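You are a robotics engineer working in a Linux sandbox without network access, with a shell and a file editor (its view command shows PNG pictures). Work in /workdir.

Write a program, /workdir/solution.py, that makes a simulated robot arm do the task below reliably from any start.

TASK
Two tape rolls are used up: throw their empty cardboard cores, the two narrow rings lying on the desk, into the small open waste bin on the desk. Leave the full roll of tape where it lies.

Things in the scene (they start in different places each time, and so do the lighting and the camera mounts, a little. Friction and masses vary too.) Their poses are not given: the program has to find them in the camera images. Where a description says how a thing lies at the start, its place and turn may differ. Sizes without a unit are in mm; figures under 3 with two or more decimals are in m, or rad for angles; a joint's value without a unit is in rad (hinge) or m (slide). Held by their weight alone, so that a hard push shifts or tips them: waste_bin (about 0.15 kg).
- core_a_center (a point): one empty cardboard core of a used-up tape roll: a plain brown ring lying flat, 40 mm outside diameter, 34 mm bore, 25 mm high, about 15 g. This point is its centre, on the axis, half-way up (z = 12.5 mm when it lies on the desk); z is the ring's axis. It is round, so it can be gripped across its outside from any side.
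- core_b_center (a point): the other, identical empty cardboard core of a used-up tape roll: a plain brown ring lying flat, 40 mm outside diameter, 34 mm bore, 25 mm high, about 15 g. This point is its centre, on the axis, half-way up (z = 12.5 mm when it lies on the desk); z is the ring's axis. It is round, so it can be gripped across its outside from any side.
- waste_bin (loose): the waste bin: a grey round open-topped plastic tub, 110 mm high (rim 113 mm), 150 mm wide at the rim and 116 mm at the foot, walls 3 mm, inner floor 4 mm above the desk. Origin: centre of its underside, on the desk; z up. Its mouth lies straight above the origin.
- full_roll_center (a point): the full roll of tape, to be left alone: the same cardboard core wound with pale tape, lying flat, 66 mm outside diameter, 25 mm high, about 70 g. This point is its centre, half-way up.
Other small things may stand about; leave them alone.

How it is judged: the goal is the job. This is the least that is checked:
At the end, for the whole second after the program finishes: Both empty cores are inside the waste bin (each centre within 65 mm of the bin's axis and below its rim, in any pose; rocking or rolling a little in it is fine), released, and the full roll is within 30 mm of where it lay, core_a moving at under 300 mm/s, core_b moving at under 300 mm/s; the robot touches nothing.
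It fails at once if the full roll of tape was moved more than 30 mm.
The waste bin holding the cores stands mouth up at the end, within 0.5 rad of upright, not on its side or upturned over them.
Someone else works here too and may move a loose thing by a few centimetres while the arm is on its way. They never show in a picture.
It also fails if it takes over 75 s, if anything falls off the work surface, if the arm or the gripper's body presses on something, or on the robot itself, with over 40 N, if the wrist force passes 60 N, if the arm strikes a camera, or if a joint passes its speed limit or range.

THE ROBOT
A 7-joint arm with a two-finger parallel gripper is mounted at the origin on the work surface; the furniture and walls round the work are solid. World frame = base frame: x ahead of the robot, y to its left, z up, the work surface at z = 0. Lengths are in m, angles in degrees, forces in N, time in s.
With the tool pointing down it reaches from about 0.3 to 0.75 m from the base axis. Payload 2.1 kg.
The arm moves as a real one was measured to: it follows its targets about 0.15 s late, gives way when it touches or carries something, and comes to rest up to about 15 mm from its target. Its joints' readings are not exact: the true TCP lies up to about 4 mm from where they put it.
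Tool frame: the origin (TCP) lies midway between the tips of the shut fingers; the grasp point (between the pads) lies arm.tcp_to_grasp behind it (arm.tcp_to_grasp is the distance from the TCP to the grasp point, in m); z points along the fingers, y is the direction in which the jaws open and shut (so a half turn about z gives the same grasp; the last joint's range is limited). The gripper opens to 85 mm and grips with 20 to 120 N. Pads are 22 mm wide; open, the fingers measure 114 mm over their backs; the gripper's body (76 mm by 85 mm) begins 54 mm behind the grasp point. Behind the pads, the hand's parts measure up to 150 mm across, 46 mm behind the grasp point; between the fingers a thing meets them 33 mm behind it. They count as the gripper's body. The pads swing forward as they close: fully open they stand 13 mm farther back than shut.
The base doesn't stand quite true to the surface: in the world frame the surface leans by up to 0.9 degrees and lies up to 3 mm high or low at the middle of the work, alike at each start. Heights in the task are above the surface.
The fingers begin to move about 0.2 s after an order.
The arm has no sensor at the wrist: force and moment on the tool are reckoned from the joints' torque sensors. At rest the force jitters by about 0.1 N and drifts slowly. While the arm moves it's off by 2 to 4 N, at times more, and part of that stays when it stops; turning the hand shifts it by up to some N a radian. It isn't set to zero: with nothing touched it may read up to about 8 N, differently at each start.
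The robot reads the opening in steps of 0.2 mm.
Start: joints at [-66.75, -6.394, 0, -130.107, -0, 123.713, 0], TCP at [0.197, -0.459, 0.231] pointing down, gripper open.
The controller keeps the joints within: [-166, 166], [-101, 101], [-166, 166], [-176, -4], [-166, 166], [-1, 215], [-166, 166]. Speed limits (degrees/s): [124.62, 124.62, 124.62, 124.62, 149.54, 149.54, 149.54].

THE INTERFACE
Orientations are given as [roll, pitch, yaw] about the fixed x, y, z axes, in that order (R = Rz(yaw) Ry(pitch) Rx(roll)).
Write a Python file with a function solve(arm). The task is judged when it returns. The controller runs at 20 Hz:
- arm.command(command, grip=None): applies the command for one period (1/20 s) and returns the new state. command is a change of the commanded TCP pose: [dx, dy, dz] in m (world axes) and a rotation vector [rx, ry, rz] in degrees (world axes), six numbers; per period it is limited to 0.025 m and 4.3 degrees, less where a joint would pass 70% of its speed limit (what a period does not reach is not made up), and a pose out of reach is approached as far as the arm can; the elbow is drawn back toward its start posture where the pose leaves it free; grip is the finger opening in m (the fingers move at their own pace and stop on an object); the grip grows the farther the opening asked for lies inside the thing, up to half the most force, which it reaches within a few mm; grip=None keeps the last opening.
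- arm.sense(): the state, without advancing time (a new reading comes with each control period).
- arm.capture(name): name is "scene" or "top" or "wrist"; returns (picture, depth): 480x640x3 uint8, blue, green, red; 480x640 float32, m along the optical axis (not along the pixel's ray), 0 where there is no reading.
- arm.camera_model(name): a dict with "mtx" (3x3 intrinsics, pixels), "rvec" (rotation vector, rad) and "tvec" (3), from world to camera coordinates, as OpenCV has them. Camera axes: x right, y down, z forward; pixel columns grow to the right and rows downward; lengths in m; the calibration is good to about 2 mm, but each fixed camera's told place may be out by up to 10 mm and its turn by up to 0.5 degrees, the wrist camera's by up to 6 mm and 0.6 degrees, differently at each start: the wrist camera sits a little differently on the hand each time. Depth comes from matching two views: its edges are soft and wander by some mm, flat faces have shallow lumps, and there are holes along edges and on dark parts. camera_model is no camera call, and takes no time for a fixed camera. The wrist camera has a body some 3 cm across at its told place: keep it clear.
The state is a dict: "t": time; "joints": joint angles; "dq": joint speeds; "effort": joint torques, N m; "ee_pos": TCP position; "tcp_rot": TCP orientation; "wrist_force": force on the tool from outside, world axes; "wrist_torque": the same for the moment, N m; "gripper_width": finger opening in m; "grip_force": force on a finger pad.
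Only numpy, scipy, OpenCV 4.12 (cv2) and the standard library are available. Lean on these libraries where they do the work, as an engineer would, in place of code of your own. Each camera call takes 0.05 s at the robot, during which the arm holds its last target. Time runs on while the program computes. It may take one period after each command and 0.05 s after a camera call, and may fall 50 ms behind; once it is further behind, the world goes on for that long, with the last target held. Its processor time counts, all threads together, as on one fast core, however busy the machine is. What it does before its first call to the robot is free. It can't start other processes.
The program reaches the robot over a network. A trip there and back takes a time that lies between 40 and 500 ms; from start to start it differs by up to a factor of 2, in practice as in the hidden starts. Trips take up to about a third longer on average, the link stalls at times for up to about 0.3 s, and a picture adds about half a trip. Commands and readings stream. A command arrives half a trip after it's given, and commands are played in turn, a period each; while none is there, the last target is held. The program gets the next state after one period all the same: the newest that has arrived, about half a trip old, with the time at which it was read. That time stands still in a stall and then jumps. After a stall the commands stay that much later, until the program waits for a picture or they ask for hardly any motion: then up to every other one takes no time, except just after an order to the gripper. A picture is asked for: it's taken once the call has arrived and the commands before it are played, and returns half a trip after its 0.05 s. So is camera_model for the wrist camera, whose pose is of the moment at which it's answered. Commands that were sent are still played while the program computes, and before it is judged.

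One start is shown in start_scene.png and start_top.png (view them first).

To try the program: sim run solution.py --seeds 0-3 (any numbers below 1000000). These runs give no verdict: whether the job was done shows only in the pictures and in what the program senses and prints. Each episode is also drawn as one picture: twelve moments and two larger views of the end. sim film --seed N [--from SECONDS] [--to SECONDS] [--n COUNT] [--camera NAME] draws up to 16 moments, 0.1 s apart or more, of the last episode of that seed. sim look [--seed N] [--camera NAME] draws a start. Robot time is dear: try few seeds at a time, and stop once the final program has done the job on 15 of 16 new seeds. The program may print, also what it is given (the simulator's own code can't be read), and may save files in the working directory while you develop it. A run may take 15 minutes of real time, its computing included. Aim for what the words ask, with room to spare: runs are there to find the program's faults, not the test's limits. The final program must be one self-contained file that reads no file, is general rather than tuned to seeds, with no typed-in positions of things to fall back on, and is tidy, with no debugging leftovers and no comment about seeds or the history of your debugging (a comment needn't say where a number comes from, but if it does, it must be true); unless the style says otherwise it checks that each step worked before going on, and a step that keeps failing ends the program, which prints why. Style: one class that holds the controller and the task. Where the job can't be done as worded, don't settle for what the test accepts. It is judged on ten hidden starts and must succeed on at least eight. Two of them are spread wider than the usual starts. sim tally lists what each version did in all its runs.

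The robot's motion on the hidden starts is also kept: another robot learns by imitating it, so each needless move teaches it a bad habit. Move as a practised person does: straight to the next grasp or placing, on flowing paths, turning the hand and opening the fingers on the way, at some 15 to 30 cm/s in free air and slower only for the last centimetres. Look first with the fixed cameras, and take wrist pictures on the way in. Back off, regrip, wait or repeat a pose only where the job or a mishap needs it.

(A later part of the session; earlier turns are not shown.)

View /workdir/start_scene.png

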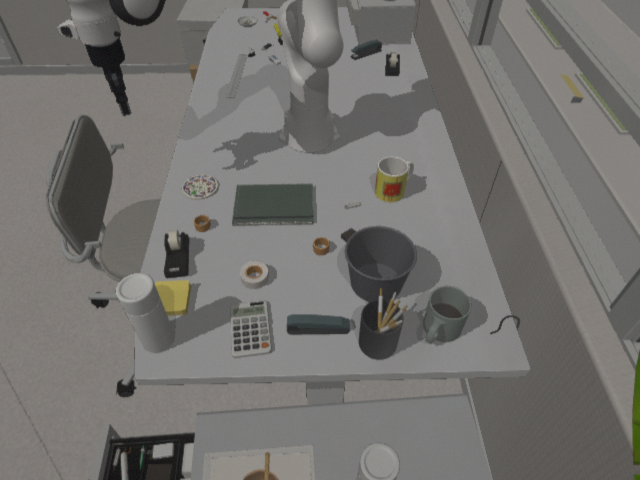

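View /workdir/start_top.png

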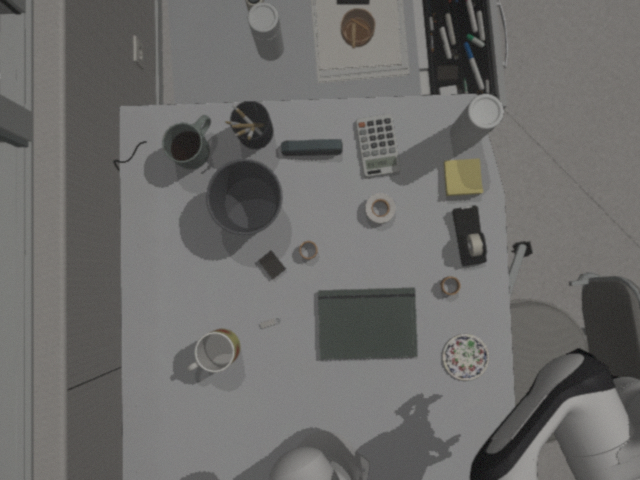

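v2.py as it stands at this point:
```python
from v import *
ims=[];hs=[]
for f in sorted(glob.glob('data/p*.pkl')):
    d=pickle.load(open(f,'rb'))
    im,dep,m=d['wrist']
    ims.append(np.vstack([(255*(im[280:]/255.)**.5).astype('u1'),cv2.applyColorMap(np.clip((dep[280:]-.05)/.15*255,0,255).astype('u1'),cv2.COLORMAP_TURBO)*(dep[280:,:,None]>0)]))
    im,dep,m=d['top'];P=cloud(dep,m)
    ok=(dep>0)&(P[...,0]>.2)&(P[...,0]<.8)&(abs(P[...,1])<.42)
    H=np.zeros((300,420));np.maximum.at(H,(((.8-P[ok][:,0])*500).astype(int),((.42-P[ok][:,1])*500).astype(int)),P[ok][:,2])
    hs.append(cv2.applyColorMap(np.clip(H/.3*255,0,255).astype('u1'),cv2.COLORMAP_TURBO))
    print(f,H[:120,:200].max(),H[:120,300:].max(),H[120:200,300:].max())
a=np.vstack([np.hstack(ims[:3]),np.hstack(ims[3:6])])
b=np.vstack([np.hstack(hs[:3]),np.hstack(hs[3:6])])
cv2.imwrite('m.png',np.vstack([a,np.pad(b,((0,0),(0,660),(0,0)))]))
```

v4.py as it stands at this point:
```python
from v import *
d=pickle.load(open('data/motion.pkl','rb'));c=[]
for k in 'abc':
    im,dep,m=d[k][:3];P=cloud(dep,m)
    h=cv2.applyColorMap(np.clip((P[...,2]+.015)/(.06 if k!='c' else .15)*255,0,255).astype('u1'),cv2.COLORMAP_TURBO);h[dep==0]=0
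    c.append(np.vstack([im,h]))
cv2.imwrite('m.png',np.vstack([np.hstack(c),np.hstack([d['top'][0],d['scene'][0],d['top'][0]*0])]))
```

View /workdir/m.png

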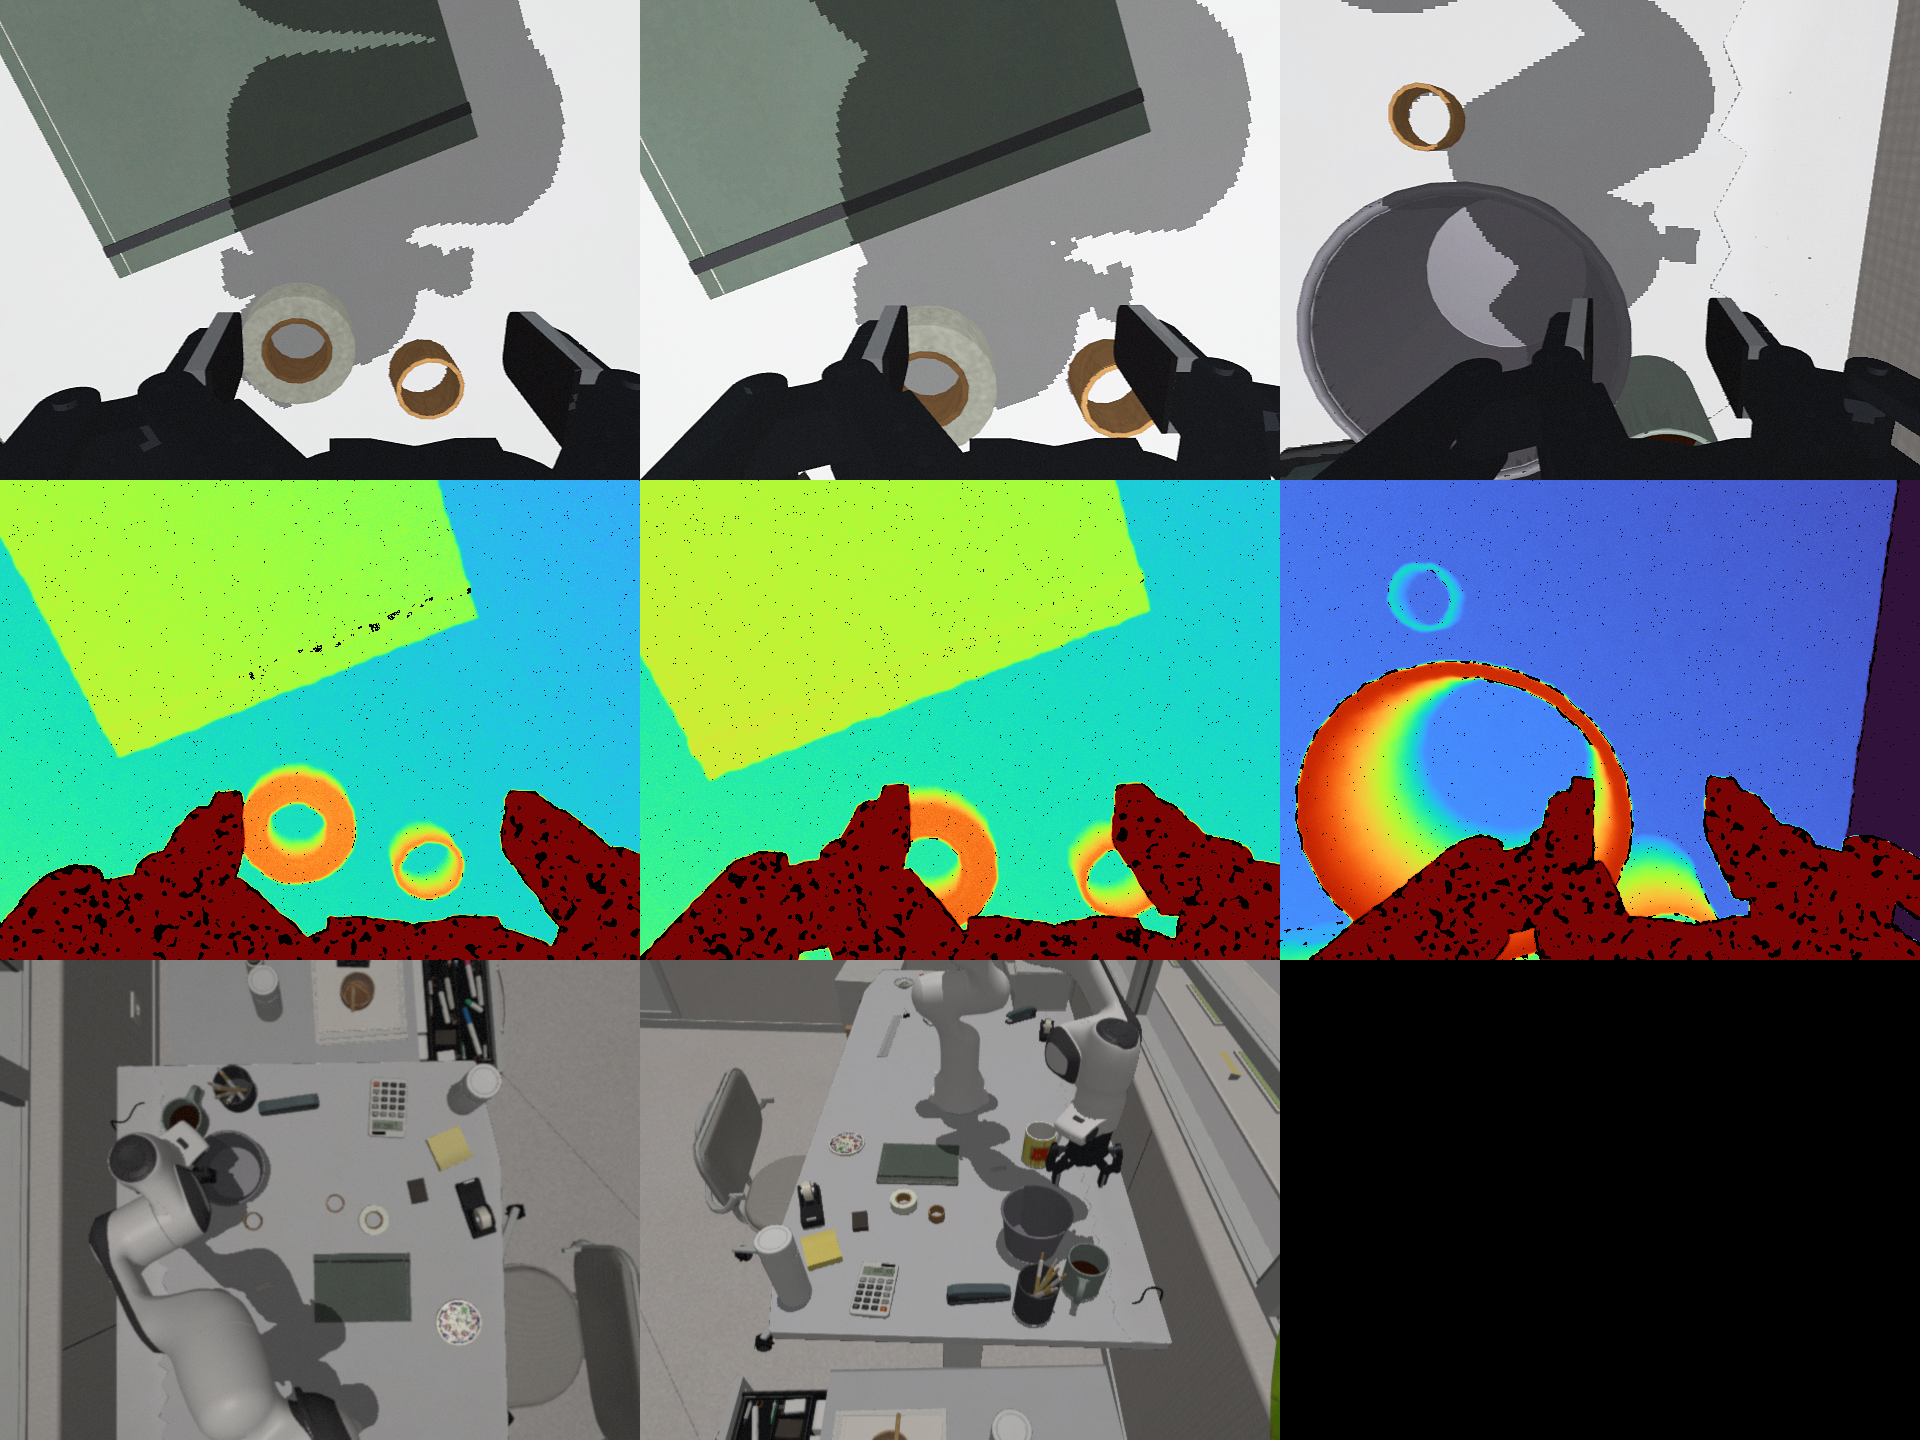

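```bash
cd /workdir; cat > solution.py <<'E'
"""Throw the two empty tape cores into the waste bin and leave everything else alone.

The fixed cameras find the cores, the bin and the clutter. The hand swings to just above
a core, corrects its aim from one wrist picture, grips the core across its outside,
carries it over the bin, checks the bin's place in another wrist picture and lets go.
"""
from types import SimpleNamespace

import cv2
import numpy as np
from scipy import ndimage
from scipy.optimize import least_squares
from scipy.spatial import cKDTree
from scipy.spatial.transform import Rotation, Slerp

PERIOD = 0.05
TIME_TO_START_A_CORE = 58.0     # no new attempt begins later than this, s
ATTEMPTS = 3                    # per step

# The things, m
CORE_RADIUS, CORE_WALL_RADIUS, CORE_HEIGHT = 0.020, 0.0185, 0.025
BIN_HEIGHT, BIN_RIM_RADIUS, BIN_FOOT_RADIUS = 0.113, 0.075, 0.058
REACH = (0.22, 0.85)            # distances from the base axis that are searched
CLUTTER_TOP = 0.215             # anything higher in a fixed camera's picture is the arm

# The hand, m
PAD_WIDTH, PAD_SETBACK, FINGER_THICKNESS = 0.022, 0.013, 0.0145
OPENING, TIGHT_OPENING, SQUEEZE = 0.072, 0.056, 0.035

# TCP heights above the desk, m
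GRASP_HEIGHT, LOOK_HEIGHT, SEARCH_HEIGHT, DROP_HEIGHT = 0.007, 0.060, 0.150, 0.140
DROP_TOLERANCE = 0.022          # how far from the bin's axis a core may be let go

# Motion: m/s, m/s^2, degrees/s, N
FREE_SPEED, NEAR_SPEED, ACCELERATION, TURN_SPEED = 0.28, 0.10, 0.55, 50.0
CONTACT_FORCE = 14.0

UP = np.array([0.0, 0.0, 1.0])


class Mishap(Exception):
    """A step did not work; another attempt may."""


class GiveUp(Exception):
    """The job cannot go on."""


class CoreDisposal:
    """The arm's controller, its perception and the task."""

    def __init__(self, arm):
        self.arm = arm
        self.state = arm.sense()
        self.target_pos, self.target_rot = self.pose()      # the commanded TCP pose
        self.camera_in_hand = None      # wrist camera: intrinsics, rotation, place
        self.desk_z = 0.0
        self.cores = []                 # xy of the cores still on the desk
        self.bin_xy = None
        self.clutter = np.empty((0, 3))     # points on top of all other things

    # ------------------------------------------------------------------ the task

    def run(self):
        self.calibrate_wrist_camera()
        self.survey(wanted=2)
        for left in (2, 1):
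            self.dispose_of_one(left)
        self.move([self.target_pos + 0.04 * UP], self.target_rot, FREE_SPEED)
        print("Both cores are in the bin.")

    def dispose_of_one(self, left):
        for _ in range(ATTEMPTS):
            if self.state["t"] > TIME_TO_START_A_CORE:
                raise GiveUp("out of time")
            try:
                if len(self.cores) < left:
                    self.step_aside()
                    self.survey(wanted=left)
                self.pick()
                self.throw_away()
                return
            except Mishap as mishap:
                print(f"Attempt failed: {mishap}.")
        raise GiveUp(f"a core was not in the bin after {ATTEMPTS} attempts")

    def survey(self, wanted):
        """Find the bin, the cores on the desk and the clutter with the fixed cameras."""
        for _ in range(ATTEMPTS):
            top, scene = self.look("top"), self.look("scene")
            bins = [xy for xy in map(self.find_bin, (top, scene)) if xy is not None]
            cores = self.agreed_cores(top, scene)[:wanted]
            if bins and len(cores) == wanted:
                break
        else:
            raise GiveUp(f"saw {len(cores)} of {wanted} cores and {'a' if bins else 'no'} bin")
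        agree = np.linalg.norm(bins[0] - bins[-1]) < 0.04
        self.bin_xy = np.mean(bins, axis=0) if agree else bins[0]
        here = self.target_pos[:2]
        cores.sort(key=lambda c: np.linalg.norm(c.xy - here) - np.linalg.norm(c.xy - self.bin_xy))
        self.cores = [core.xy for core in cores]

        # The clutter is shifted to lie about the cores as it does in the top picture.
        shift = np.mean([core.xy - core.first_xy for core in cores], axis=0)
        spikes = self.raised_points(scene, 0.12, crisp=True)
        points = np.vstack([self.raised_points(top, 0.008) + [*shift, 0.0], spikes])
        for xy in self.cores:
            points = self.without(points, xy, CORE_RADIUS + 0.010)
        self.clutter = self.without(points, self.bin_xy, BIN_RIM_RADIUS + 0.012)

    def pick(self):
        """Grip the next core. On failure the hand is left open and clear of the desk."""
        grasp = self.plan_grasp(self.cores[0])
        self.travel(self.back_along(grasp.pos, grasp.rot, LOOK_HEIGHT), grasp.rot, grasp.opening)
        grasp = self.aim(grasp)
        try:
            self.descend(grasp)
            self.close_on_core()
        except Mishap:
            self.move([self.back_along(self.target_pos, self.target_rot, SEARCH_HEIGHT)],
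                      self.target_rot, FREE_SPEED, grasp.opening)
            raise
        self.cores.pop(0)

    def aim(self, grasp):
        """Find the core in a wrist picture and plan the grasp again for where it is now."""
        view = self.look("wrist")
        xy = self.core_near(view, self.cores[0])
        if xy is None:
            self.move([self.back_along(grasp.pos, grasp.rot, SEARCH_HEIGHT)], grasp.rot, FREE_SPEED)
            view = self.look("wrist")
            xy = self.core_near(view, self.cores[0])
            if xy is None:
                self.cores.pop(0)
                raise Mishap("the core is not where it was seen")
            self.cores[0] = xy
            raise Mishap("the core had been moved out of the close view")
        self.cores[0] = xy
        self.desk_z = view.desk @ [*xy, 1.0]
        self.update_clutter(view)
        return self.plan_grasp(xy, keep=grasp)

    def descend(self, grasp):
        """Come down round the core, making up for the arm's resting error."""
        free_force = self.state["wrist_force"].copy()

        def guard():
            if np.linalg.norm(self.state["wrist_force"] - free_force) > CONTACT_FORCE:
                raise Mishap("the hand met something on the way down")

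        pos, _ = self.pose()
        goal = grasp.pos + self.target_pos - pos
        axis = grasp.rot.apply(UP)
        way = goal - self.target_pos
        sideways = np.linalg.norm(way - axis * (way @ axis))
        turn = np.degrees((grasp.rot * self.target_rot.inv()).magnitude())
        above = self.back_along(goal, grasp.rot, LOOK_HEIGHT - 0.008)
        if turn > 5.0 or grasp.opening < self.state["gripper_width"] - 0.005:
            self.move([above], grasp.rot, NEAR_SPEED, grasp.opening, guard)
            path = [goal]
        elif sideways > 0.004:
            path = self.rounded([self.target_pos, above, goal], 0.015)
        else:
            path = [goal]
        self.move(path, grasp.rot, NEAR_SPEED, grasp.opening, guard)

        slack = [0.004, (grasp.opening - 2 * CORE_RADIUS) / 4, 0.005]   # in the tool frame
        for _ in range(ATTEMPTS):
            def error():
                return grasp.pos - self.pose()[0]

            def arrived():
                return np.all(np.abs(grasp.rot.inv().apply(error())) < slack)

            self.wait(arrived, 0.7, guard)
            if arrived():
                return
            self.move([self.target_pos + np.clip(error(), -0.006, 0.006)], grasp.rot,
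                      NEAR_SPEED, guard=guard)
        raise Mishap("the hand did not reach the core")

    def close_on_core(self):
        self.step(self.target_pos, self.target_rot, SQUEEZE)
        if not self.wait(self.holding, 1.5):
            raise Mishap(f"no core between the fingers at {1000 * self.state['gripper_width']:.0f} mm")

    def holding(self):
        return (abs(self.state["gripper_width"] - 2 * CORE_RADIUS) < 0.003
                and self.state["grip_force"] > 8.0)

    def throw_away(self):
        """Carry the held core over the bin's mouth, let go and see that it fell in."""
        rot = self.hand_rotation(self.easy_yaw(self.bin_xy), 0.0)
        self.travel(np.array([*self.bin_xy, self.desk_z + DROP_HEIGHT]), rot, carrying=True)
        before = self.centre_over_bin()
        self.step(self.target_pos, self.target_rot, OPENING)
        if not self.wait(lambda: self.state["gripper_width"] > 2 * CORE_RADIUS + 0.008, 2.0):
            raise GiveUp("the fingers do not open")
        for _ in range(ATTEMPTS):
            if self.core_arrived(before, self.look("wrist")):
                return
        raise Mishap("the core was not seen to land in the bin")

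    def centre_over_bin(self):
        """Check the bin's place and follow it if it has moved; returns the last picture."""
        for _ in range(ATTEMPTS + 1):
            view = self.look("wrist")
            if not self.holding():
                raise Mishap("the core was lost on the way")
            xy = self.find_bin(view, near=self.bin_xy)
            if xy is None:
                self.move([self.target_pos + 0.04 * UP], self.target_rot, FREE_SPEED)
                continue
            self.bin_xy = xy
            error = np.array([*xy, self.desk_z + DROP_HEIGHT]) - self.pose()[0]
            if np.linalg.norm(error[:2]) < DROP_TOLERANCE and error[2] > -0.02:
                return view
            self.move([self.target_pos + error], self.target_rot, FREE_SPEED)
        raise GiveUp("could not bring the core over the bin's mouth")

    def step_aside(self):
        """Take the arm out of the fixed cameras' view of the desk."""
        xy = 0.42 * np.array([np.cos(-1.1), np.sin(-1.1)])
        self.travel(np.array([*xy, CLUTTER_TOP + 0.03]),
                    self.hand_rotation(self.easy_yaw(xy), 0.0), OPENING)

    # ------------------------------------------------------------------ planning

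    def plan_grasp(self, xy, keep=None):
        """The turn, lean and opening that give the hand most room for least motion."""
        points = self.obstacles(self.cores[1:])
        points = points[np.linalg.norm(points[:, :2] - xy, axis=1) < 0.06 + points[:, 2]]

        def option(yaw, lean, opening):
            rot = self.hand_rotation(yaw, lean)
            height = GRASP_HEIGHT + 0.4 * PAD_WIDTH * abs(np.sin(np.radians(lean)))
            pos = np.array([*xy, self.desk_z + height]) + 0.008 * rot.apply(UP) * [1, 1, 0]
            fingers, *rest = self.clearances(points, pos, rot, opening)
            return SimpleNamespace(pos=pos, rot=rot, yaw=yaw, lean=lean, opening=opening,
                                   room=min(fingers, min(rest) - 0.008))

        if keep is not None:
            same = option(keep.yaw, keep.lean, keep.opening)
            if same.room > 0.005:
                return same
        easy = self.easy_yaw(xy) if keep is None else keep.yaw
        bearing = np.degrees(np.arctan2(xy[1], xy[0]))
        efforts = [(abs(turn) / 90 + abs(lean) / 20 + 1.5 * (opening < OPENING),
                    easy + turn, lean, opening)
                   for turn in range(-105, 106, 15) if abs(easy + turn - bearing) < 115
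                   for lean in (0, -12, 12, -24, 24) for opening in (OPENING, TIGHT_OPENING)]
        best, best_cost = None, np.inf
        for effort, *choice in sorted(efforts):
            if effort >= best_cost:
                break
            grasp = option(*choice)
            cost = effort + max(0.0, 0.016 - grasp.room) / 0.005
            if cost < best_cost:
                best, best_cost = grasp, cost
        return best

    def travel(self, goal, rot, grip=None, carrying=False):
        """Swing to the goal on the lowest, roundest arch that clears everything."""
        start, start_rot = self.target_pos, self.target_rot
        points = self.obstacles(self.cores if carrying else [])
        opening = self.state["gripper_width"] if grip is None else grip
        turning = Slerp([0, 1], Rotation.concatenate([start_rot, rot]))

        def room(pos, rotation):
            return min(self.clearances(points, pos, rotation, opening, carrying))

        ends = room(start, start_rot) - 0.003, room(goal, rot) - 0.003
        best, best_spare = None, -np.inf
        for height, radius in ((0.16, 0.20), (0.17, 0.10), (0.19, 0.12), (0.19, 0.06),
                               (0.22, 0.06), (0.27, 0.06)):
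            rise = self.back_along(start, start_rot, max(height, start[2] - self.desk_z))
            fall = self.back_along(goal, rot, max(height, goal[2] - self.desk_z))
            if np.linalg.norm(goal[:2] - start[:2]) < 0.06 and not carrying:
                rise, fall = start, np.array([*fall[:2], max(start[2], goal[2])])
            path = self.rounded([start, rise, fall, goal], radius)
            along = self.arc_lengths(path)
            spare = np.inf
            for s in np.linspace(0.0, along[-1], 22)[1:-1]:
                pos = np.array([np.interp(s, along, column) for column in path.T])
                need = min(0.030, ends[0] + 0.1 * s, ends[1] + 0.1 * (along[-1] - s))
                spare = min(spare, room(pos, turning(self.turn_share(s / along[-1]))) - need)
            if spare > best_spare:
                best, best_spare = path, spare
            if spare >= 0.0:
                break
        self.move(best, rot, FREE_SPEED, grip)

    def obstacles(self, cores):
        """The clutter, the bin's rim and the given cores, as points in the world."""
        angles = np.linspace(0.0, 2 * np.pi, 60, endpoint=False)
        circle = np.column_stack([np.cos(angles), np.sin(angles), np.zeros_like(angles)])
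        parts = [self.clutter, circle * (BIN_RIM_RADIUS + 0.003) + [*self.bin_xy, BIN_HEIGHT],
                 circle * (BIN_FOOT_RADIUS + 0.009) + [*self.bin_xy, BIN_HEIGHT / 2]]
        parts += [circle[::4] * CORE_RADIUS + [*xy, CORE_HEIGHT] for xy in cores]
        return np.vstack(parts) + self.desk_z * UP

    def clearances(self, points, pos, rot, opening, carrying=False):
        """Distances from the points to the fingers, links, body, wrist and camera.

        Each part is a box that runs on without end up the tool's axis.
        """
        camera = self.camera_in_hand.place
        reach, thick = (GRASP_HEIGHT, CORE_RADIUS) if carrying else (0.0, 0.013)
        boxes = np.array([      # centre x, y; half width x, y; front face z
            [0.0, 0.0, thick, opening / 2 + FINGER_THICKNESS, reach],
            [0.0, 0.0, 0.020, 0.075, -0.056],
            [0.0, 0.0, 0.038, 0.043, -0.072],
            [0.0, 0.0, 0.075, 0.075, -0.175],
            [camera[0], camera[1], 0.022, 0.022, camera[2] + 0.022]])
        points = points[np.abs(points[:, :2] - pos[:2]).max(axis=1) < 0.08 + points[:, 2] / 2]
        local = (points - pos) @ rot.as_matrix()
        x = np.abs(local[:, 0] - boxes[:, 0:1]) - boxes[:, 2:3]
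        y = np.abs(local[:, 1] - boxes[:, 1:2]) - boxes[:, 3:4]
        beyond = np.stack([x, y, local[:, 2] - boxes[:, 4:5]])
        distance = np.linalg.norm(np.maximum(beyond, 0.0), axis=0) + np.minimum(beyond.max(axis=0), 0.0)
        return distance.min(axis=1, initial=1.0)

    def easy_yaw(self, xy):
        """The hand's yaw at xy if the arm swings there without turning its last joint."""
        swing = np.arctan2(xy[1], xy[0]) - np.arctan2(self.target_pos[1], self.target_pos[0])
        jaws = self.target_rot.apply([0.0, -1.0, 0.0])
        return np.degrees(np.arctan2(-jaws[0], jaws[1]) + swing)

    @staticmethod
    def hand_rotation(yaw, lean):
        """Fingers down, leaning about the direction in which the jaws shut."""
        return Rotation.from_euler("xyz", [180.0, lean, yaw], degrees=True)

    def back_along(self, pos, rot, height):
        """The point on the tool's axis at that height above the desk."""
        axis = rot.apply(UP)
        return pos + axis * (self.desk_z + height - pos[2]) / axis[2]

    @staticmethod
    def rounded(corners, radius):
        """Points along a polyline whose corners are cut by parabolas."""
        kept = [corners[0]]
        for corner in corners[1:]:
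            if np.linalg.norm(corner - kept[-1]) > 1e-4:
                kept.append(corner)
        path = [kept[:1]]
        u = np.linspace(0.0, 1.0, 20)[:, None]
        for i in range(1, len(kept) - 1):
            cut = []
            for j in (i - 1, i + 1):
                leg = kept[j] - kept[i]
                share = 1.0 if j in (0, len(kept) - 1) else 0.5
                cut.append(kept[i] + leg * min(share, radius / np.linalg.norm(leg)))
            path.append((1 - u) ** 2 * cut[0] + 2 * u * (1 - u) * kept[i] + u ** 2 * cut[1])
        return np.vstack(path + [corners[-1:]])

    @staticmethod
    def arc_lengths(path):
        return np.concatenate([[0.0], np.cumsum(np.linalg.norm(np.diff(path, axis=0), axis=1) + 1e-9)])

    @staticmethod
    def turn_share(progress):
        """How much of its turn the hand has made: none at the very ends of a path."""
        u = np.clip((progress - 0.08) / 0.82, 0.0, 1.0)
        return u * u * (3 - 2 * u)

    # ------------------------------------------------------------------ the controller

    def pose(self):
        return (np.array(self.state["ee_pos"]),
                Rotation.from_euler("xyz", self.state["tcp_rot"], degrees=True))

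    def step(self, pos, rot, grip=None):
        turn = (rot * self.target_rot.inv()).as_rotvec(degrees=True)
        self.state = self.arm.command([*(pos - self.target_pos), *turn], grip)
        self.target_pos, self.target_rot = pos, rot

    def move(self, points, rot, speed, grip=None, guard=None):
        """Follow the points with a smoothed trapezoid of speed, turning on the way."""
        path = np.vstack([self.target_pos, points])
        along = self.arc_lengths(path)
        length = along[-1]
        turn = np.degrees((rot * self.target_rot.inv()).magnitude())
        speed = min(speed, np.sqrt(length * ACCELERATION))
        cruise = max(1, round(max(length / speed, 1.5 * turn / TURN_SPEED) / PERIOD))
        ramp = max(1, round(speed / ACCELERATION / PERIOD))
        speeds = np.convolve(np.convolve(np.ones(cruise), np.ones(ramp)), np.ones(4))
        progress = np.cumsum(speeds) / speeds.sum()
        turning = Slerp([0, 1], Rotation.concatenate([self.target_rot, rot]))
        for share in progress:
            pos = np.array([np.interp(share * length, along, column) for column in path.T])
            self.step(pos, turning(self.turn_share(share)), grip)
            if guard:
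                guard()

    def wait(self, done, timeout, guard=None):
        """Hold the target until done() or until the robot's clock has run for the timeout."""
        end = self.state["t"] + timeout
        while not done() and self.state["t"] < end:
            self.step(self.target_pos, self.target_rot)
            if guard:
                guard()
        return done()

    # ------------------------------------------------------------------ the cameras

    def calibrate_wrist_camera(self):
        """Place the wrist camera on the hand, corrected by where it sees the open pads."""
        _, depth = self.arm.capture("wrist")
        camera = self.told_camera("wrist")
        self.state = self.arm.sense()
        pos, rot = self.pose()
        camera.turn = rot.as_matrix().T @ camera.turn
        camera.place = rot.inv().apply(camera.place - pos)
        self.camera_in_hand = camera

        def peak(values):
            if len(values) < 40:
                return 0.0
            counts, edges = np.histogram(values, bins=80, range=(-0.010, 0.010))
            centre = edges[np.argmax(ndimage.gaussian_filter1d(counts.astype(float), 2))]
            return np.median(values[np.abs(values - centre) < 0.001]) if counts.any() else 0.0

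        x, y, z = self.unproject(camera, depth, 1)[(depth > 0) & (depth < 0.2)].T
        half = self.state["gripper_width"] / 2
        pad_root = -PAD_SETBACK - 2 * self.arm.tcp_to_grasp
        pad = (np.abs(z - pad_root / 2 - -PAD_SETBACK / 2) < 0.010) & (np.abs(x) < 0.022)
        dy = np.mean([peak(y[pad & (y * side > 0)] - side * half) for side in (-1, 1)])
        outward = np.abs(y - dy) - half
        edge = (outward > 0.0015) & (outward < 0.006)
        dx = peak(x[pad & edge] + PAD_WIDTH / 2)
        dz = peak(z[edge & (np.abs(x - dx + 0.006) < 0.0035)] - pad_root)
        camera.place = camera.place - [dx, dy, dz]

    def told_camera(self, name):
        """Intrinsics, camera-to-world rotation and place, as the robot tells them."""
        model = self.arm.camera_model(name)
        turn = Rotation.from_rotvec(np.ravel(model["rvec"])).as_matrix().T
        return SimpleNamespace(matrix=np.array(model["mtx"]), turn=turn,
                               place=-turn @ np.ravel(model["tvec"]))

    def look(self, name):
        """Take a picture and give each second pixel its place and height above the desk."""
        if name == "wrist":
            for _ in range(2):      # the arm is still catching up with its target
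                self.step(self.target_pos, self.target_rot)
        picture, depth = self.arm.capture(name)
        self.state = self.arm.sense()
        if name == "wrist":
            pos, rot = self.pose()
            mount = self.camera_in_hand
            camera = SimpleNamespace(matrix=mount.matrix, turn=rot.as_matrix() @ mount.turn,
                                     place=pos + rot.apply(mount.place))
        else:
            camera = self.told_camera(name)
        points = self.unproject(camera, depth, 2)
        depth = depth[::2, ::2]
        if name == "wrist":
            local = (points - pos) @ rot.as_matrix()
            robot = ((local[..., 2] < 0.004) & (np.abs(local[..., 0]) < 0.045)
                     & (np.abs(local[..., 1]) < 0.085))
        else:
            robot = points[..., 2] > CLUTTER_TOP
        robot = cv2.dilate((robot & (depth > 0)).astype(np.uint8), np.ones((9, 9), np.uint8)) > 0
        distance = np.hypot(points[..., 0], points[..., 1])
        valid = ((depth > 0) & ~robot & (points[..., 0] > 0.15) & (points[..., 2] > -0.03)
                 & (distance > REACH[0]) & (distance < REACH[1]))
        if valid.sum() < 500:
            raise Mishap(f"the {name} camera does not see the desk")
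        desk = self.fit_desk(points[valid][::5])
        points[..., 2] -= points[..., :2] @ desk[:2] + desk[2]
        on_desk = valid & (np.abs(points[..., 2]) < 0.004)
        white = np.median(picture[::2, ::2][on_desk][::7], axis=0)
        return SimpleNamespace(camera=camera, points=points, depth=depth, valid=valid, robot=robot,
                               desk=desk, brown=self.brownness(picture, white))

    @staticmethod
    def unproject(camera, depth, stride):
        (f, _, cx), (_, g, cy), _ = camera.matrix
        rows, columns = np.ogrid[:depth.shape[0]:stride, :depth.shape[1]:stride]
        d = depth[::stride, ::stride]
        return np.dstack([(columns - cx) / f * d, (rows - cy) / g * d, d]) @ camera.turn.T + camera.place

    @staticmethod
    def fit_desk(points):
        """(a, b, c) of the lowest large plane z = a x + b y + c."""
        terms = np.column_stack([points[:, :2], np.ones(len(points))])
        plane = np.array([0.0, 0.0, np.percentile(points[:, 2], 15)])
        for band in (0.006, 0.006, 0.005, 0.005, 0.004, 0.003):
            near = np.abs(points[:, 2] - terms @ plane) < band
            plane = np.linalg.lstsq(terms[near], points[near, 2], rcond=None)[0]
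        return plane

    @staticmethod
    def brownness(picture, white):
        """0 to 1: how far red exceeds green and green exceeds blue, in the desk's light."""
        shades = np.log(np.arange(256, dtype=np.float32) + 8)
        blue, green, red = (cv2.LUT(channel, shades - np.float32(np.log(level + 8)))
                            for channel, level in zip(cv2.split(cv2.blur(picture, (2, 2), anchor=(0, 0))), white))
        return np.clip(np.minimum(red - green, green - blue) / 0.22, 0.0, 1.0)

    # ------------------------------------------------------------------ finding things

    def find_cores(self, view, corner, size, cell):
        """Brown rings of a core's size with bare desk round them, in a patch of the desk.

        The picture is projected on to planes at several heights: the wall of an upright
        ring is brown in all of them.
        """
        camera, (a, b, c) = view.camera, view.desk
        shape = tuple(int(side / cell) for side in size)
        seen = cv2.resize((~view.robot).astype(np.float32), view.brown.shape[::-1])
        layers, known = [], []
        for height in np.linspace(0.002, CORE_HEIGHT - 0.002, 4):
            origin = np.array([*corner, a * corner[0] + b * corner[1] + c + height])
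            grid = np.column_stack([[cell, 0, a * cell], [0, cell, b * cell], origin - camera.place])
            warp = camera.matrix @ camera.turn.T @ grid
            brown, clear = (cv2.warpPerspective(image, warp, shape, flags=cv2.INTER_LINEAR | cv2.WARP_INVERSE_MAP)
                            for image in (view.brown, seen))
            layers.append(np.maximum(brown, 1 - clear))
            known.append(clear)
        known = np.max(known, axis=0)
        wall = np.min(layers, axis=0) * known

        half = int(0.030 / cell)
        radius = cell * np.hypot(*np.mgrid[-half:half + 1, -half:half + 1])

        def ring_mean(middle, width):
            kernel = np.exp(-0.5 * ((radius - middle) / width) ** 2).astype(np.float32)
            kernel /= kernel.sum()
            return cv2.filter2D(wall, -1, kernel) / np.maximum(cv2.filter2D(known, -1, kernel), 0.6)

        score = (ring_mean(CORE_WALL_RADIUS, 0.0015) - 0.5 * ring_mean(0.0, 0.006)
                 - ring_mean(0.027, 0.0015))
        peaks = (score == cv2.dilate(score, np.ones((half, half), np.uint8))) & (score > 0.12)
        low = view.points[view.valid]
        found = []
        for row, column in np.argwhere(peaks):
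            xy = np.asarray(corner) + cell * np.array([column, row])
            close = low[(np.abs(low[:, 0] - xy[0]) < 0.032) & (np.abs(low[:, 1] - xy[1]) < 0.032)]
            distance = np.linalg.norm(close[:, :2] - xy, axis=1)
            around = close[(distance > 0.025) & (distance < 0.031), 2]
            ring = close[distance < CORE_RADIUS + 0.001, 2]
            if len(around) < 10 or len(ring) < 10:
                continue
            floor, top = np.percentile(around, 35), np.percentile(ring, 90)
            if abs(floor) < 0.008 and floor + 0.004 < top < CORE_HEIGHT + 0.010:
                found.append(SimpleNamespace(xy=xy, first_xy=xy, score=score[row, column]))
        return found

    def agreed_cores(self, top, scene):
        """The cores in both fixed pictures, best first; those seen twice count double."""
        patch = (0.15, -0.55), (0.70, 1.10), 0.002
        cores = self.find_cores(top, *patch)
        for other in self.find_cores(scene, *patch):
            twin = min(cores, key=lambda core: np.linalg.norm(core.xy - other.xy), default=None)
            if twin is not None and np.linalg.norm(twin.xy - other.xy) < 0.038:
                twin.xy = (twin.xy + other.xy) / 2
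                twin.score += other.score
            else:
                cores.append(other)
        return sorted((core for core in cores if core.score > 0.25), key=lambda core: -core.score)

    def core_near(self, view, xy):
        """The core closest to xy in a wrist picture, or None."""
        cores = [core.xy for core in self.find_cores(view, xy - 0.1, (0.2, 0.2), 0.001)
                 if core.score > 0.35]
        return min(cores, key=lambda other: np.linalg.norm(other - xy), default=None)

    def find_bin(self, view, near=None):
        """The bin's axis, from a cone of its size fitted to the upper wall, or None."""
        points = view.points[view.valid]
        points = points[(points[:, 2] > 0.06) & (points[:, 2] < BIN_HEIGHT + 0.008)]
        if near is not None:
            points = points[np.linalg.norm(points[:, :2] - near, axis=1) < BIN_RIM_RADIUS + 0.09]
        if len(points) < 50:
            return None
        cell = 0.004
        corner = points[:, :2].min(axis=0) - BIN_RIM_RADIUS
        index = ((points[:, :2] - corner) / cell).astype(int)
        taken = np.zeros(index.max(axis=0) + 22, np.float32)
        taken[index[:, 0], index[:, 1]] = 1.0
        radius = cell * np.hypot(*np.mgrid[-20:21, -20:21])
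        kernel = 1.0 * (np.abs(radius - 0.071) < 0.005) - 0.5 * (radius < 0.055)
        votes = cv2.filter2D(taken, -1, kernel, borderType=cv2.BORDER_CONSTANT)
        xy = corner + cell * (np.array(np.unravel_index(votes.argmax(), votes.shape)) + 0.5)

        def misfit(centre):
            wall = np.interp(points[:, 2], [0.0, BIN_HEIGHT], [BIN_FOOT_RADIUS, BIN_RIM_RADIUS])
            return np.linalg.norm(points[:, :2] - centre, axis=1) - wall + 0.0015

        points = points[np.abs(misfit(xy)) < 0.012]
        points = points[::max(1, len(points) // 500)]
        if len(points) < 40:
            return None
        xy = least_squares(misfit, xy, loss="soft_l1", f_scale=0.002, max_nfev=10).x
        spokes = points[np.abs(misfit(xy)) < 0.005, :2] - xy
        sectors = np.unique(np.degrees(np.arctan2(spokes[:, 1], spokes[:, 0])) // 10)
        return xy if len(sectors) >= (14 if near is not None else 22) else None

    def core_arrived(self, before, after):
        """Whether cardboard lies low in the bin where there was none before."""
        def cardboard(view):
            points = view.points[view.valid & (view.brown[::2, ::2] > 0.6)]
            inside = np.linalg.norm(points[:, :2] - self.bin_xy, axis=1) < BIN_FOOT_RADIUS + 0.008
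            return points[inside & (points[:, 2] < 0.075)]

        old, new = cardboard(before), cardboard(after)
        if len(old) and len(new):
            new = new[cKDTree(old).query(new)[0] > 0.005]
        return len(new) > 40

    @staticmethod
    def raised_points(view, lowest, crisp=False):
        """The highest point in each 5 mm square of the desk that has something on it."""
        raised = view.valid & (view.points[..., 2] > lowest)
        if crisp:       # leave out the smear that trails from an edge down to the background
            depth = np.where(view.depth > 0, view.depth, np.float32(9.0))
            raised &= depth - cv2.erode(depth, np.ones((5, 5), np.uint8)) < 0.015
        else:
            raised = ndimage.binary_opening(raised, np.ones((2, 2)))
        points = view.points[raised]
        points = points[np.argsort(-points[:, 2])]
        squares = np.floor(points[:, :2] / 0.005) @ [1000.0, 1.0]
        return points[np.unique(squares, return_index=True)[1]]

    def update_clutter(self, view):
        """Replace the clutter that this wrist picture covers by what it shows."""
        camera = view.camera
        rays = (self.clutter + self.desk_z * UP - camera.place) @ camera.turn @ camera.matrix.T
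        pixels = (rays[:, :2] / np.maximum(rays[:, 2:], 1e-3) / 2).astype(int)
        covered = np.all((pixels >= 0) & (pixels < view.robot.shape[::-1]), axis=1) & (rays[:, 2] > 0.05)
        covered[covered] = ~view.robot[pixels[covered, 1], pixels[covered, 0]]
        fresh = self.raised_points(view, 0.007, crisp=True)
        fresh = self.without(fresh, self.bin_xy, BIN_FOOT_RADIUS)
        for xy in self.cores[1:]:
            fresh = self.without(fresh, xy, CORE_RADIUS + 0.015)
        self.clutter = self.without(np.vstack([self.clutter[~covered], fresh]),
                                    self.cores[0], CORE_RADIUS + 0.006)

    @staticmethod
    def without(points, xy, radius):
        return points[np.linalg.norm(points[:, :2] - xy, axis=1) > radius]


def solve(arm):
    try:
        CoreDisposal(arm).run()
    except (GiveUp, Mishap) as reason:
        print(f"Stopped: {reason}.")
E
cat > off.py <<'E'
import pickle,glob,time,cv2,numpy as np,solution as S
np.set_printoptions(precision=4,suppress=True)
class Fake:
    tcp_to_grasp=.0187
    def __init__(s,d): s.d=d;s.s=d['s']
    def sense(s): return s.s
    def capture(s,n): return s.d[n][:2]
    def camera_model(s,n): return s.d[n][2]
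    def command(s,c,g=None): return s.s
if __name__=='__main__':
  ims=[]
  for f in sorted(glob.glob('data/p*.pkl')):
    a=Fake(pickle.load(open(f,'rb')));c=S.CoreDisposal(a);t=time.process_time()
    c.calibrate_wrist_camera();print(f,'cam',c.camera_in_hand.place-[-.0654,.0158,-.1435],time.process_time()-t)
    for n in('top','scene'):
        v=c.look(n);print(' ',n,v.desk,c.find_bin(v),[(k.xy,round(float(k.score),2)) for k in c.find_cores(v,(0.15, -0.55), (0.70, 1.10), 0.002)])
    t=time.process_time();c.survey(2);t1=time.process_time()
    print('  ',c.cores,len(c.clutter),t1-t)
    for i in range(2):
        t=time.process_time();g=c.plan_grasp(c.cores[0]);print('  ',round(g.yaw),g.lean,g.opening,round(g.room,4),time.process_time()-t);c.cores.reverse()
    P=c.obstacles(c.cores);I=np.zeros((480,640,3),'u1');col=cv2.applyColorMap(np.clip(P[:,2]/.2*255,0,255).astype('u1')[:,None],cv2.COLORMAP_TURBO)[:,0]
    for p,k in zip(P,col): cv2.circle(I,(int(320-p[1]*600),int(540-p[0]*600)),1,k.tolist(),-1)
    ims.append(I)
  cv2.imwrite('m.png',np.vstack([np.hstack(ims[:3]),np.hstack(ims[3:6])]))
  d=pickle.load(open('data/motion.pkl','rb'))
  for k in 'abc':
    a.d={'wrist':d[k][:3]};a.s=d[k][4];t=time.process_time();v=c.look('wrist');t1=time.process_time()
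    print(k,v.desk,c.find_cores(v,np.array([.45,-.06 if k!='c' else .13])-.1,(.2,.2),.001),t1-t,time.process_time()-t1,c.find_bin(v,np.array([.5,.2])))
E
OMP_NUM_THREADS=1 python3 off.py
```

View /workdir/m.png

```text
data/p0_88975.pkl cam [ 0.0014  0.0001 -0.0027] 0.0650256039999999
  top [ 0.0025 -0.0019 -0.0094] [0.4677 0.2011] [(array([ 0.596, -0.174]), 0.28), (array([ 0.492, -0.036]), 0.27)]
  scene [ 0.003  -0.0027  0.0049] [0.467  0.1949] [(array([ 0.594, -0.182]), 0.42), (array([ 0.488, -0.046]), 0.38)]
   [array([ 0.595, -0.178]), array([ 0.49 , -0.041])] 5166 0.35752819400000013
   -92 0 0.072 0.0244 0.0068627969999999205
   -5 0 0.072 0.0176 0.0012670879999998608
data/p1_89094.pkl cam [-0.0046  0.0008  0.0006] 0.02782068999999998
  top [0.0094 0.0014 0.0025] [0.5501 0.2176] [(array([ 0.436, -0.122]), 0.37), (array([0.564, 0.01 ]), 0.34)]
  scene [ 0.0081  0.0061 -0.0057] [0.5446 0.2214] [(array([ 0.424, -0.118]), 0.46), (array([0.552, 0.014]), 0.57)]
   [array([ 0.43, -0.12]), array([0.558, 0.012])] 5557 0.4066058769999996
   -16 0 0.072 0.017 0.001655797000000181
   1 0 0.072 0.0467 0.0013336079999999306
data/p2_89201.pkl cam [-0.0025 -0.004   0.0018] 0.03513577699999981
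  top [ 0.0043  0.0039 -0.0055] [0.5751 0.2546] [(array([ 0.454, -0.048]), 0.36), (array([0.532, 0.042]), 0.36)]
  scene [ 0.0085  0.0029 -0.0091] [0.586  0.2432] [(array([ 0.464, -0.064]), 0.59), (array([0.54 , 0.028]), 0.64)]
   [array([ 0.459, -0.056]), array([0.536, 0.035])] 5124 0.31520903899999997
   -7 0 0.072 0.0181 0.0014473580000000652
   4 0 0.072 0.0559 0.0009531279999999143
data/p3_89458.pkl cam [0.0002 0.0003 0.0038] 0.01722009999999985
  top [ 0.004  -0.0069  0.0022] [0.5541 0.1691] [(array([ 0.498, -0.072]), 0.27), (array([0.448, 0.13 ]), 0.33)]
  scene [ 0.0096 -0.006  -0.0096] [0.556  0.1762] [(array([ 0.496, -0.068]), 0.52)]
   [array([ 0.497, -0.07 ]), array([0.448, 0.13 ])] 5489 0.3089459809999999
   22 0 0.072 0.0255 0.0019778260000000714
   16 -24 0.072 0.0262 0.006832958000000389
data/p4_2279.pkl cam [ 0.004   0.0015 -0.0012] 0.02178203099999987
  top [ 0.005  -0.0022 -0.0033] [0.5571 0.1878] [(array([ 0.462, -0.206]), 0.33), (array([ 0.53 , -0.126]), 0.34)]
  scene [ 0.0035 -0.0052  0.0021] [0.5608 0.1828] [(array([ 0.464, -0.216]), 0.41), (array([ 0.53 , -0.134]), 0.49)]
   [array([ 0.463, -0.211]), array([ 0.53, -0.13])] 5378 0.4028725469999994
   -25 0 0.072 0.0165 0.0016432880000003536
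   -59 0 0.072 0.0233 0.003547174000000375
data/p5_2972.pkl cam [-0.0004  0.0019  0.0056] 0.03688259399999971
  top [ 0.0084 -0.0065 -0.001 ] [0.5829 0.1476] [(array([ 0.55 , -0.364]), 0.24), (array([ 0.488, -0.16 ]), 0.24)]
  scene [ 0.0103 -0.0008 -0.0015] [0.589  0.1507] [(array([ 0.552, -0.362]), 0.46), (array([ 0.49 , -0.158]), 0.41)]
   [array([ 0.551, -0.363]), array([ 0.489, -0.159])] 5404 0.37053482900000034
   -18 0 0.072 0.018 0.0028376960000002782
   -18 0 0.072 0.0361 0.0015474180000003557
a [ 0.0109 -0.0184 -0.0086] [namespace(xy=array([ 0.458, -0.16 ]), first_xy=array([ 0.458, -0.16 ]), score=np.float32(0.14667454)), namespace(xy=array([ 0.501, -0.062]), first_xy=array([ 0.501, -0.062]), score=np.float32(0.76330507))] 0.030641506000000263 0.046824686999999976 None
b [ 0.013  -0.0169 -0.0075] [namespace(xy=array([ 0.478, -0.145]), first_xy=array([ 0.478, -0.145]), score=np.float32(0.16921459)), namespace(xy=array([ 0.482, -0.113]), first_xy=array([ 0.482, -0.113]), score=np.float32(0.2574097)), namespace(xy=array([ 0.487, -0.044]), first_xy=array([ 0.487, -0.044]), score=np.float32(0.554637)), namespace(xy=array([ 0.468, -0.026]), first_xy=array([ 0.468, -0.026]), score=np.float32(0.12909369))] 0.027034870999999683 0.04864882300000062 None
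c [ 0.0223 -0.0164 -0.0083] [namespace(xy=array([0.456, 0.138]), first_xy=array([0.456, 0.138]), score=np.float32(0.6689775))] 0.028110700000000044 0.037605512999999924 [0.5618 0.1828]
```

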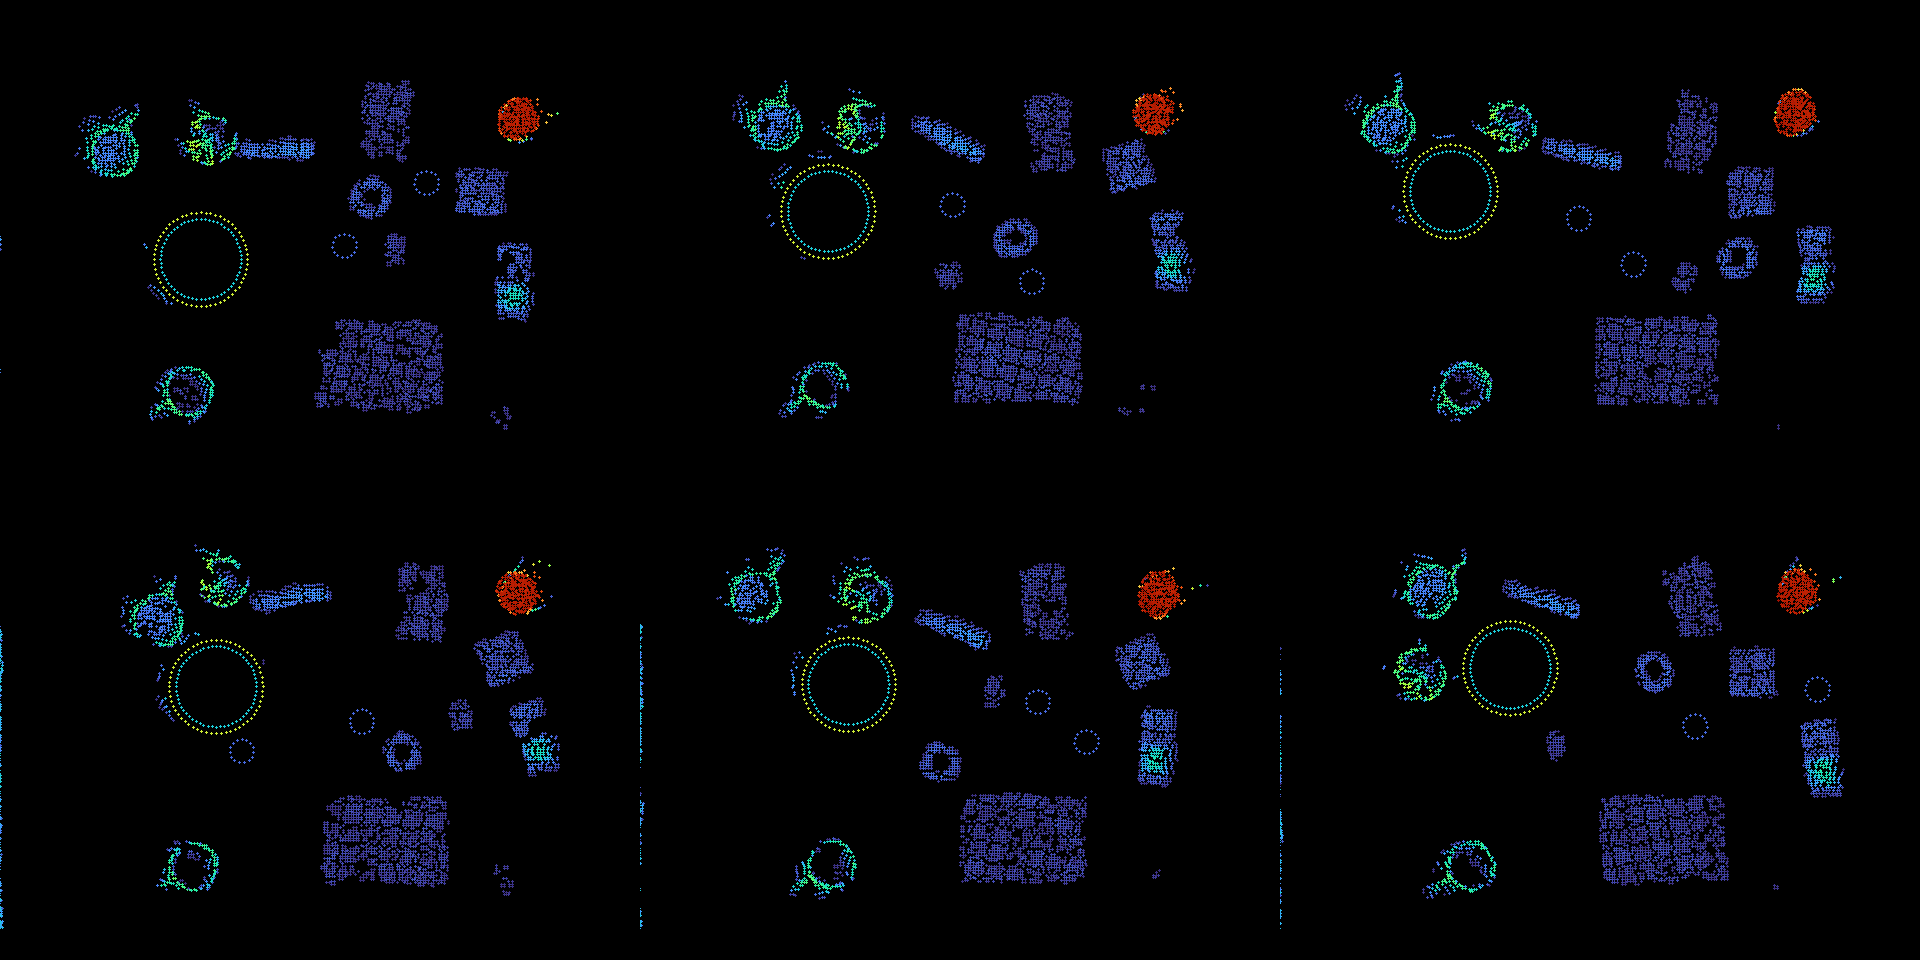

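```bash
cd /workdir; sed -i 's/(score > 0.12)/(score > 0.10)/; s/core.score > 0.25/core.score > 0.14/; s|pad_root / 2 - -PAD_SETBACK / 2|(pad_root - PAD_SETBACK) / 2|' solution.py
cat > tail.py <<'E'

import pickle, time
class Dev(CoreDisposal):
    def __init__(s,arm):
        s.log=[];s.pics=[];super().__init__(arm)
        s.id=int(time.time()*1000)%10**8
    def p(s,*a): print(f"[{s.state['t']:.2f}]",*a)
    def step(s,pos,rot,grip=None):
        super().step(pos,rot,grip);s.log.append((pos,rot.as_rotvec(),grip,s.state))
    def look(s,name):
        cap=s.arm.capture
        class A:
            def __getattr__(_,k): return getattr(arm,k)
            def capture(_,n):
                r=cap(n);s.pics.append((n,r[0],r[1],arm.sense()));return r
        arm=s.arm;s.arm=A()
        try: v=super().look(name)
        finally: s.arm=arm
        s.pics[-1]+=(vars(v.camera),);return v
    def core_near(s,v,xy):
        r=super().core_near(v,xy);s.p('core',xy.round(3),'shift',None if r is None else ((r-xy)*1e3).round(),'desk',round(1e3*(v.desk@[*xy,1]),1),'rest',((s.pose()[0]-s.target_pos)*1e3).round(1));return r
    def plan_grasp(s,xy,keep=None):
        g=s.g=super().plan_grasp(xy,keep);s.p(' plan',round(g.yaw),g.lean,g.opening,round(g.room*1e3));return g
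    def close_on_core(s):
        e=lambda:(s.g.rot.inv().apply(s.pose()[0]-s.g.pos)*1e3).round(1)
        a=e();t=s.state['t'];super().close_on_core();s.p(' closed',round(t,2),a,e(),round(s.state['gripper_width'],4),round(s.state['grip_force']))
    def find_bin(s,v,near=None):
        r=super().find_bin(v,near)
        if near is not None: s.p('bin',None if r is None else (((r-near)*1e3).round(),((r-s.pose()[0][:2])*1e3).round()),round(s.pose()[0][2]-s.desk_z,3))
        return r
    def core_arrived(s,a,b):
        r=super().core_arrived(a,b);s.p(' arrived',r);return r
def solve(arm):
    c=Dev(arm)
    try: c.run()
    except (GiveUp,Mishap) as e: print('Stopped',e)
    print('id',c.id)
    pickle.dump((c.log,c.pics),open(f'data/r{c.id}.pkl','wb'))
E
cat solution.py tail.py > dev.py; sim run dev.py --seeds 3-4
```

```text
seed 3: ran (19.59 s, 0.08 s of it while the program computed)
  peaks (forces smoothed over 0.04 s; joint_speed as a share of its limit): {'wrist_N': 7.46, 'joint_speed': 0.31}; upsets: ['core_a was moved 25 mm at 2.8 s']
  printed:
    [1.03]  plan 9 0 0.072 20
    [4.38] core [ 0.496 -0.054] shift [-6. 11.] desk 2.7 rest [-4.3  1.7 -0.7]
    [4.38]  plan 9 0 0.072 13
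    Attempt failed: no core between the fingers at 36 mm.
    [8.08]  plan 24 0 0.072 23
    [9.45] core [ 0.489 -0.043] shift [ 2. -4.] desk 2.3 rest [-3.9  0.4 -1.4]
    [9.45]  plan 24 0 0.072 21
    Attempt failed: no core between the fingers at 36 mm.
    [13.15]  plan 24 0 0.072 21
    [14.47] core [ 0.491 -0.047] shift [ 2. -2.] desk 2.6 rest [-3.9 -1.1 -1.8]
    [14.47]  plan 24 0 0.072 13
    Attempt failed: no core between the fingers at 36 mm.
    Stopped a core was not in the bin after 3 attempts
    id 17142883
seed 4: ran (18.87 s, 0.07 s of it while the program computed)
  peaks (forces smoothed over 0.04 s; joint_speed as a share of its limit): {'wrist_N': 4.26, 'joint_speed': 0.29}
  printed:
    [0.88]  plan -77 0 0.072 16
    [3.88] core [ 0.595 -0.178] shift [14.  1.] desk 4.9 rest [-4.6  2.9 -0.9]
    [3.88]  plan -77 0 0.072 8
    Attempt failed: no core between the fingers at 36 mm.
    [7.58]  plan -92 0 0.072 20
    [8.89] core [ 0.609 -0.177] shift [0. 0.] desk 3.7 rest [-4.9 -0.5 -1.7]
    [8.89]  plan -92 0 0.072 19
    Attempt failed: no core between the fingers at 36 mm.
    [12.54]  plan -92 0 0.072 19
    [13.82] core [ 0.609 -0.177] shift [ 1. -1.] desk 4.1 rest [-4.7 -0.1 -2.1]
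    [13.82]  plan -92 0 0.072 21
    Attempt failed: no core between the fingers at 36 mm.
    Stopped a core was not in the bin after 3 attempts
    id 17142860
seed 3 drawn, picture: /workdir/pics/film_9_3.png
seed 4 drawn, picture: /workdir/pics/film_9_4.png
2 run
```

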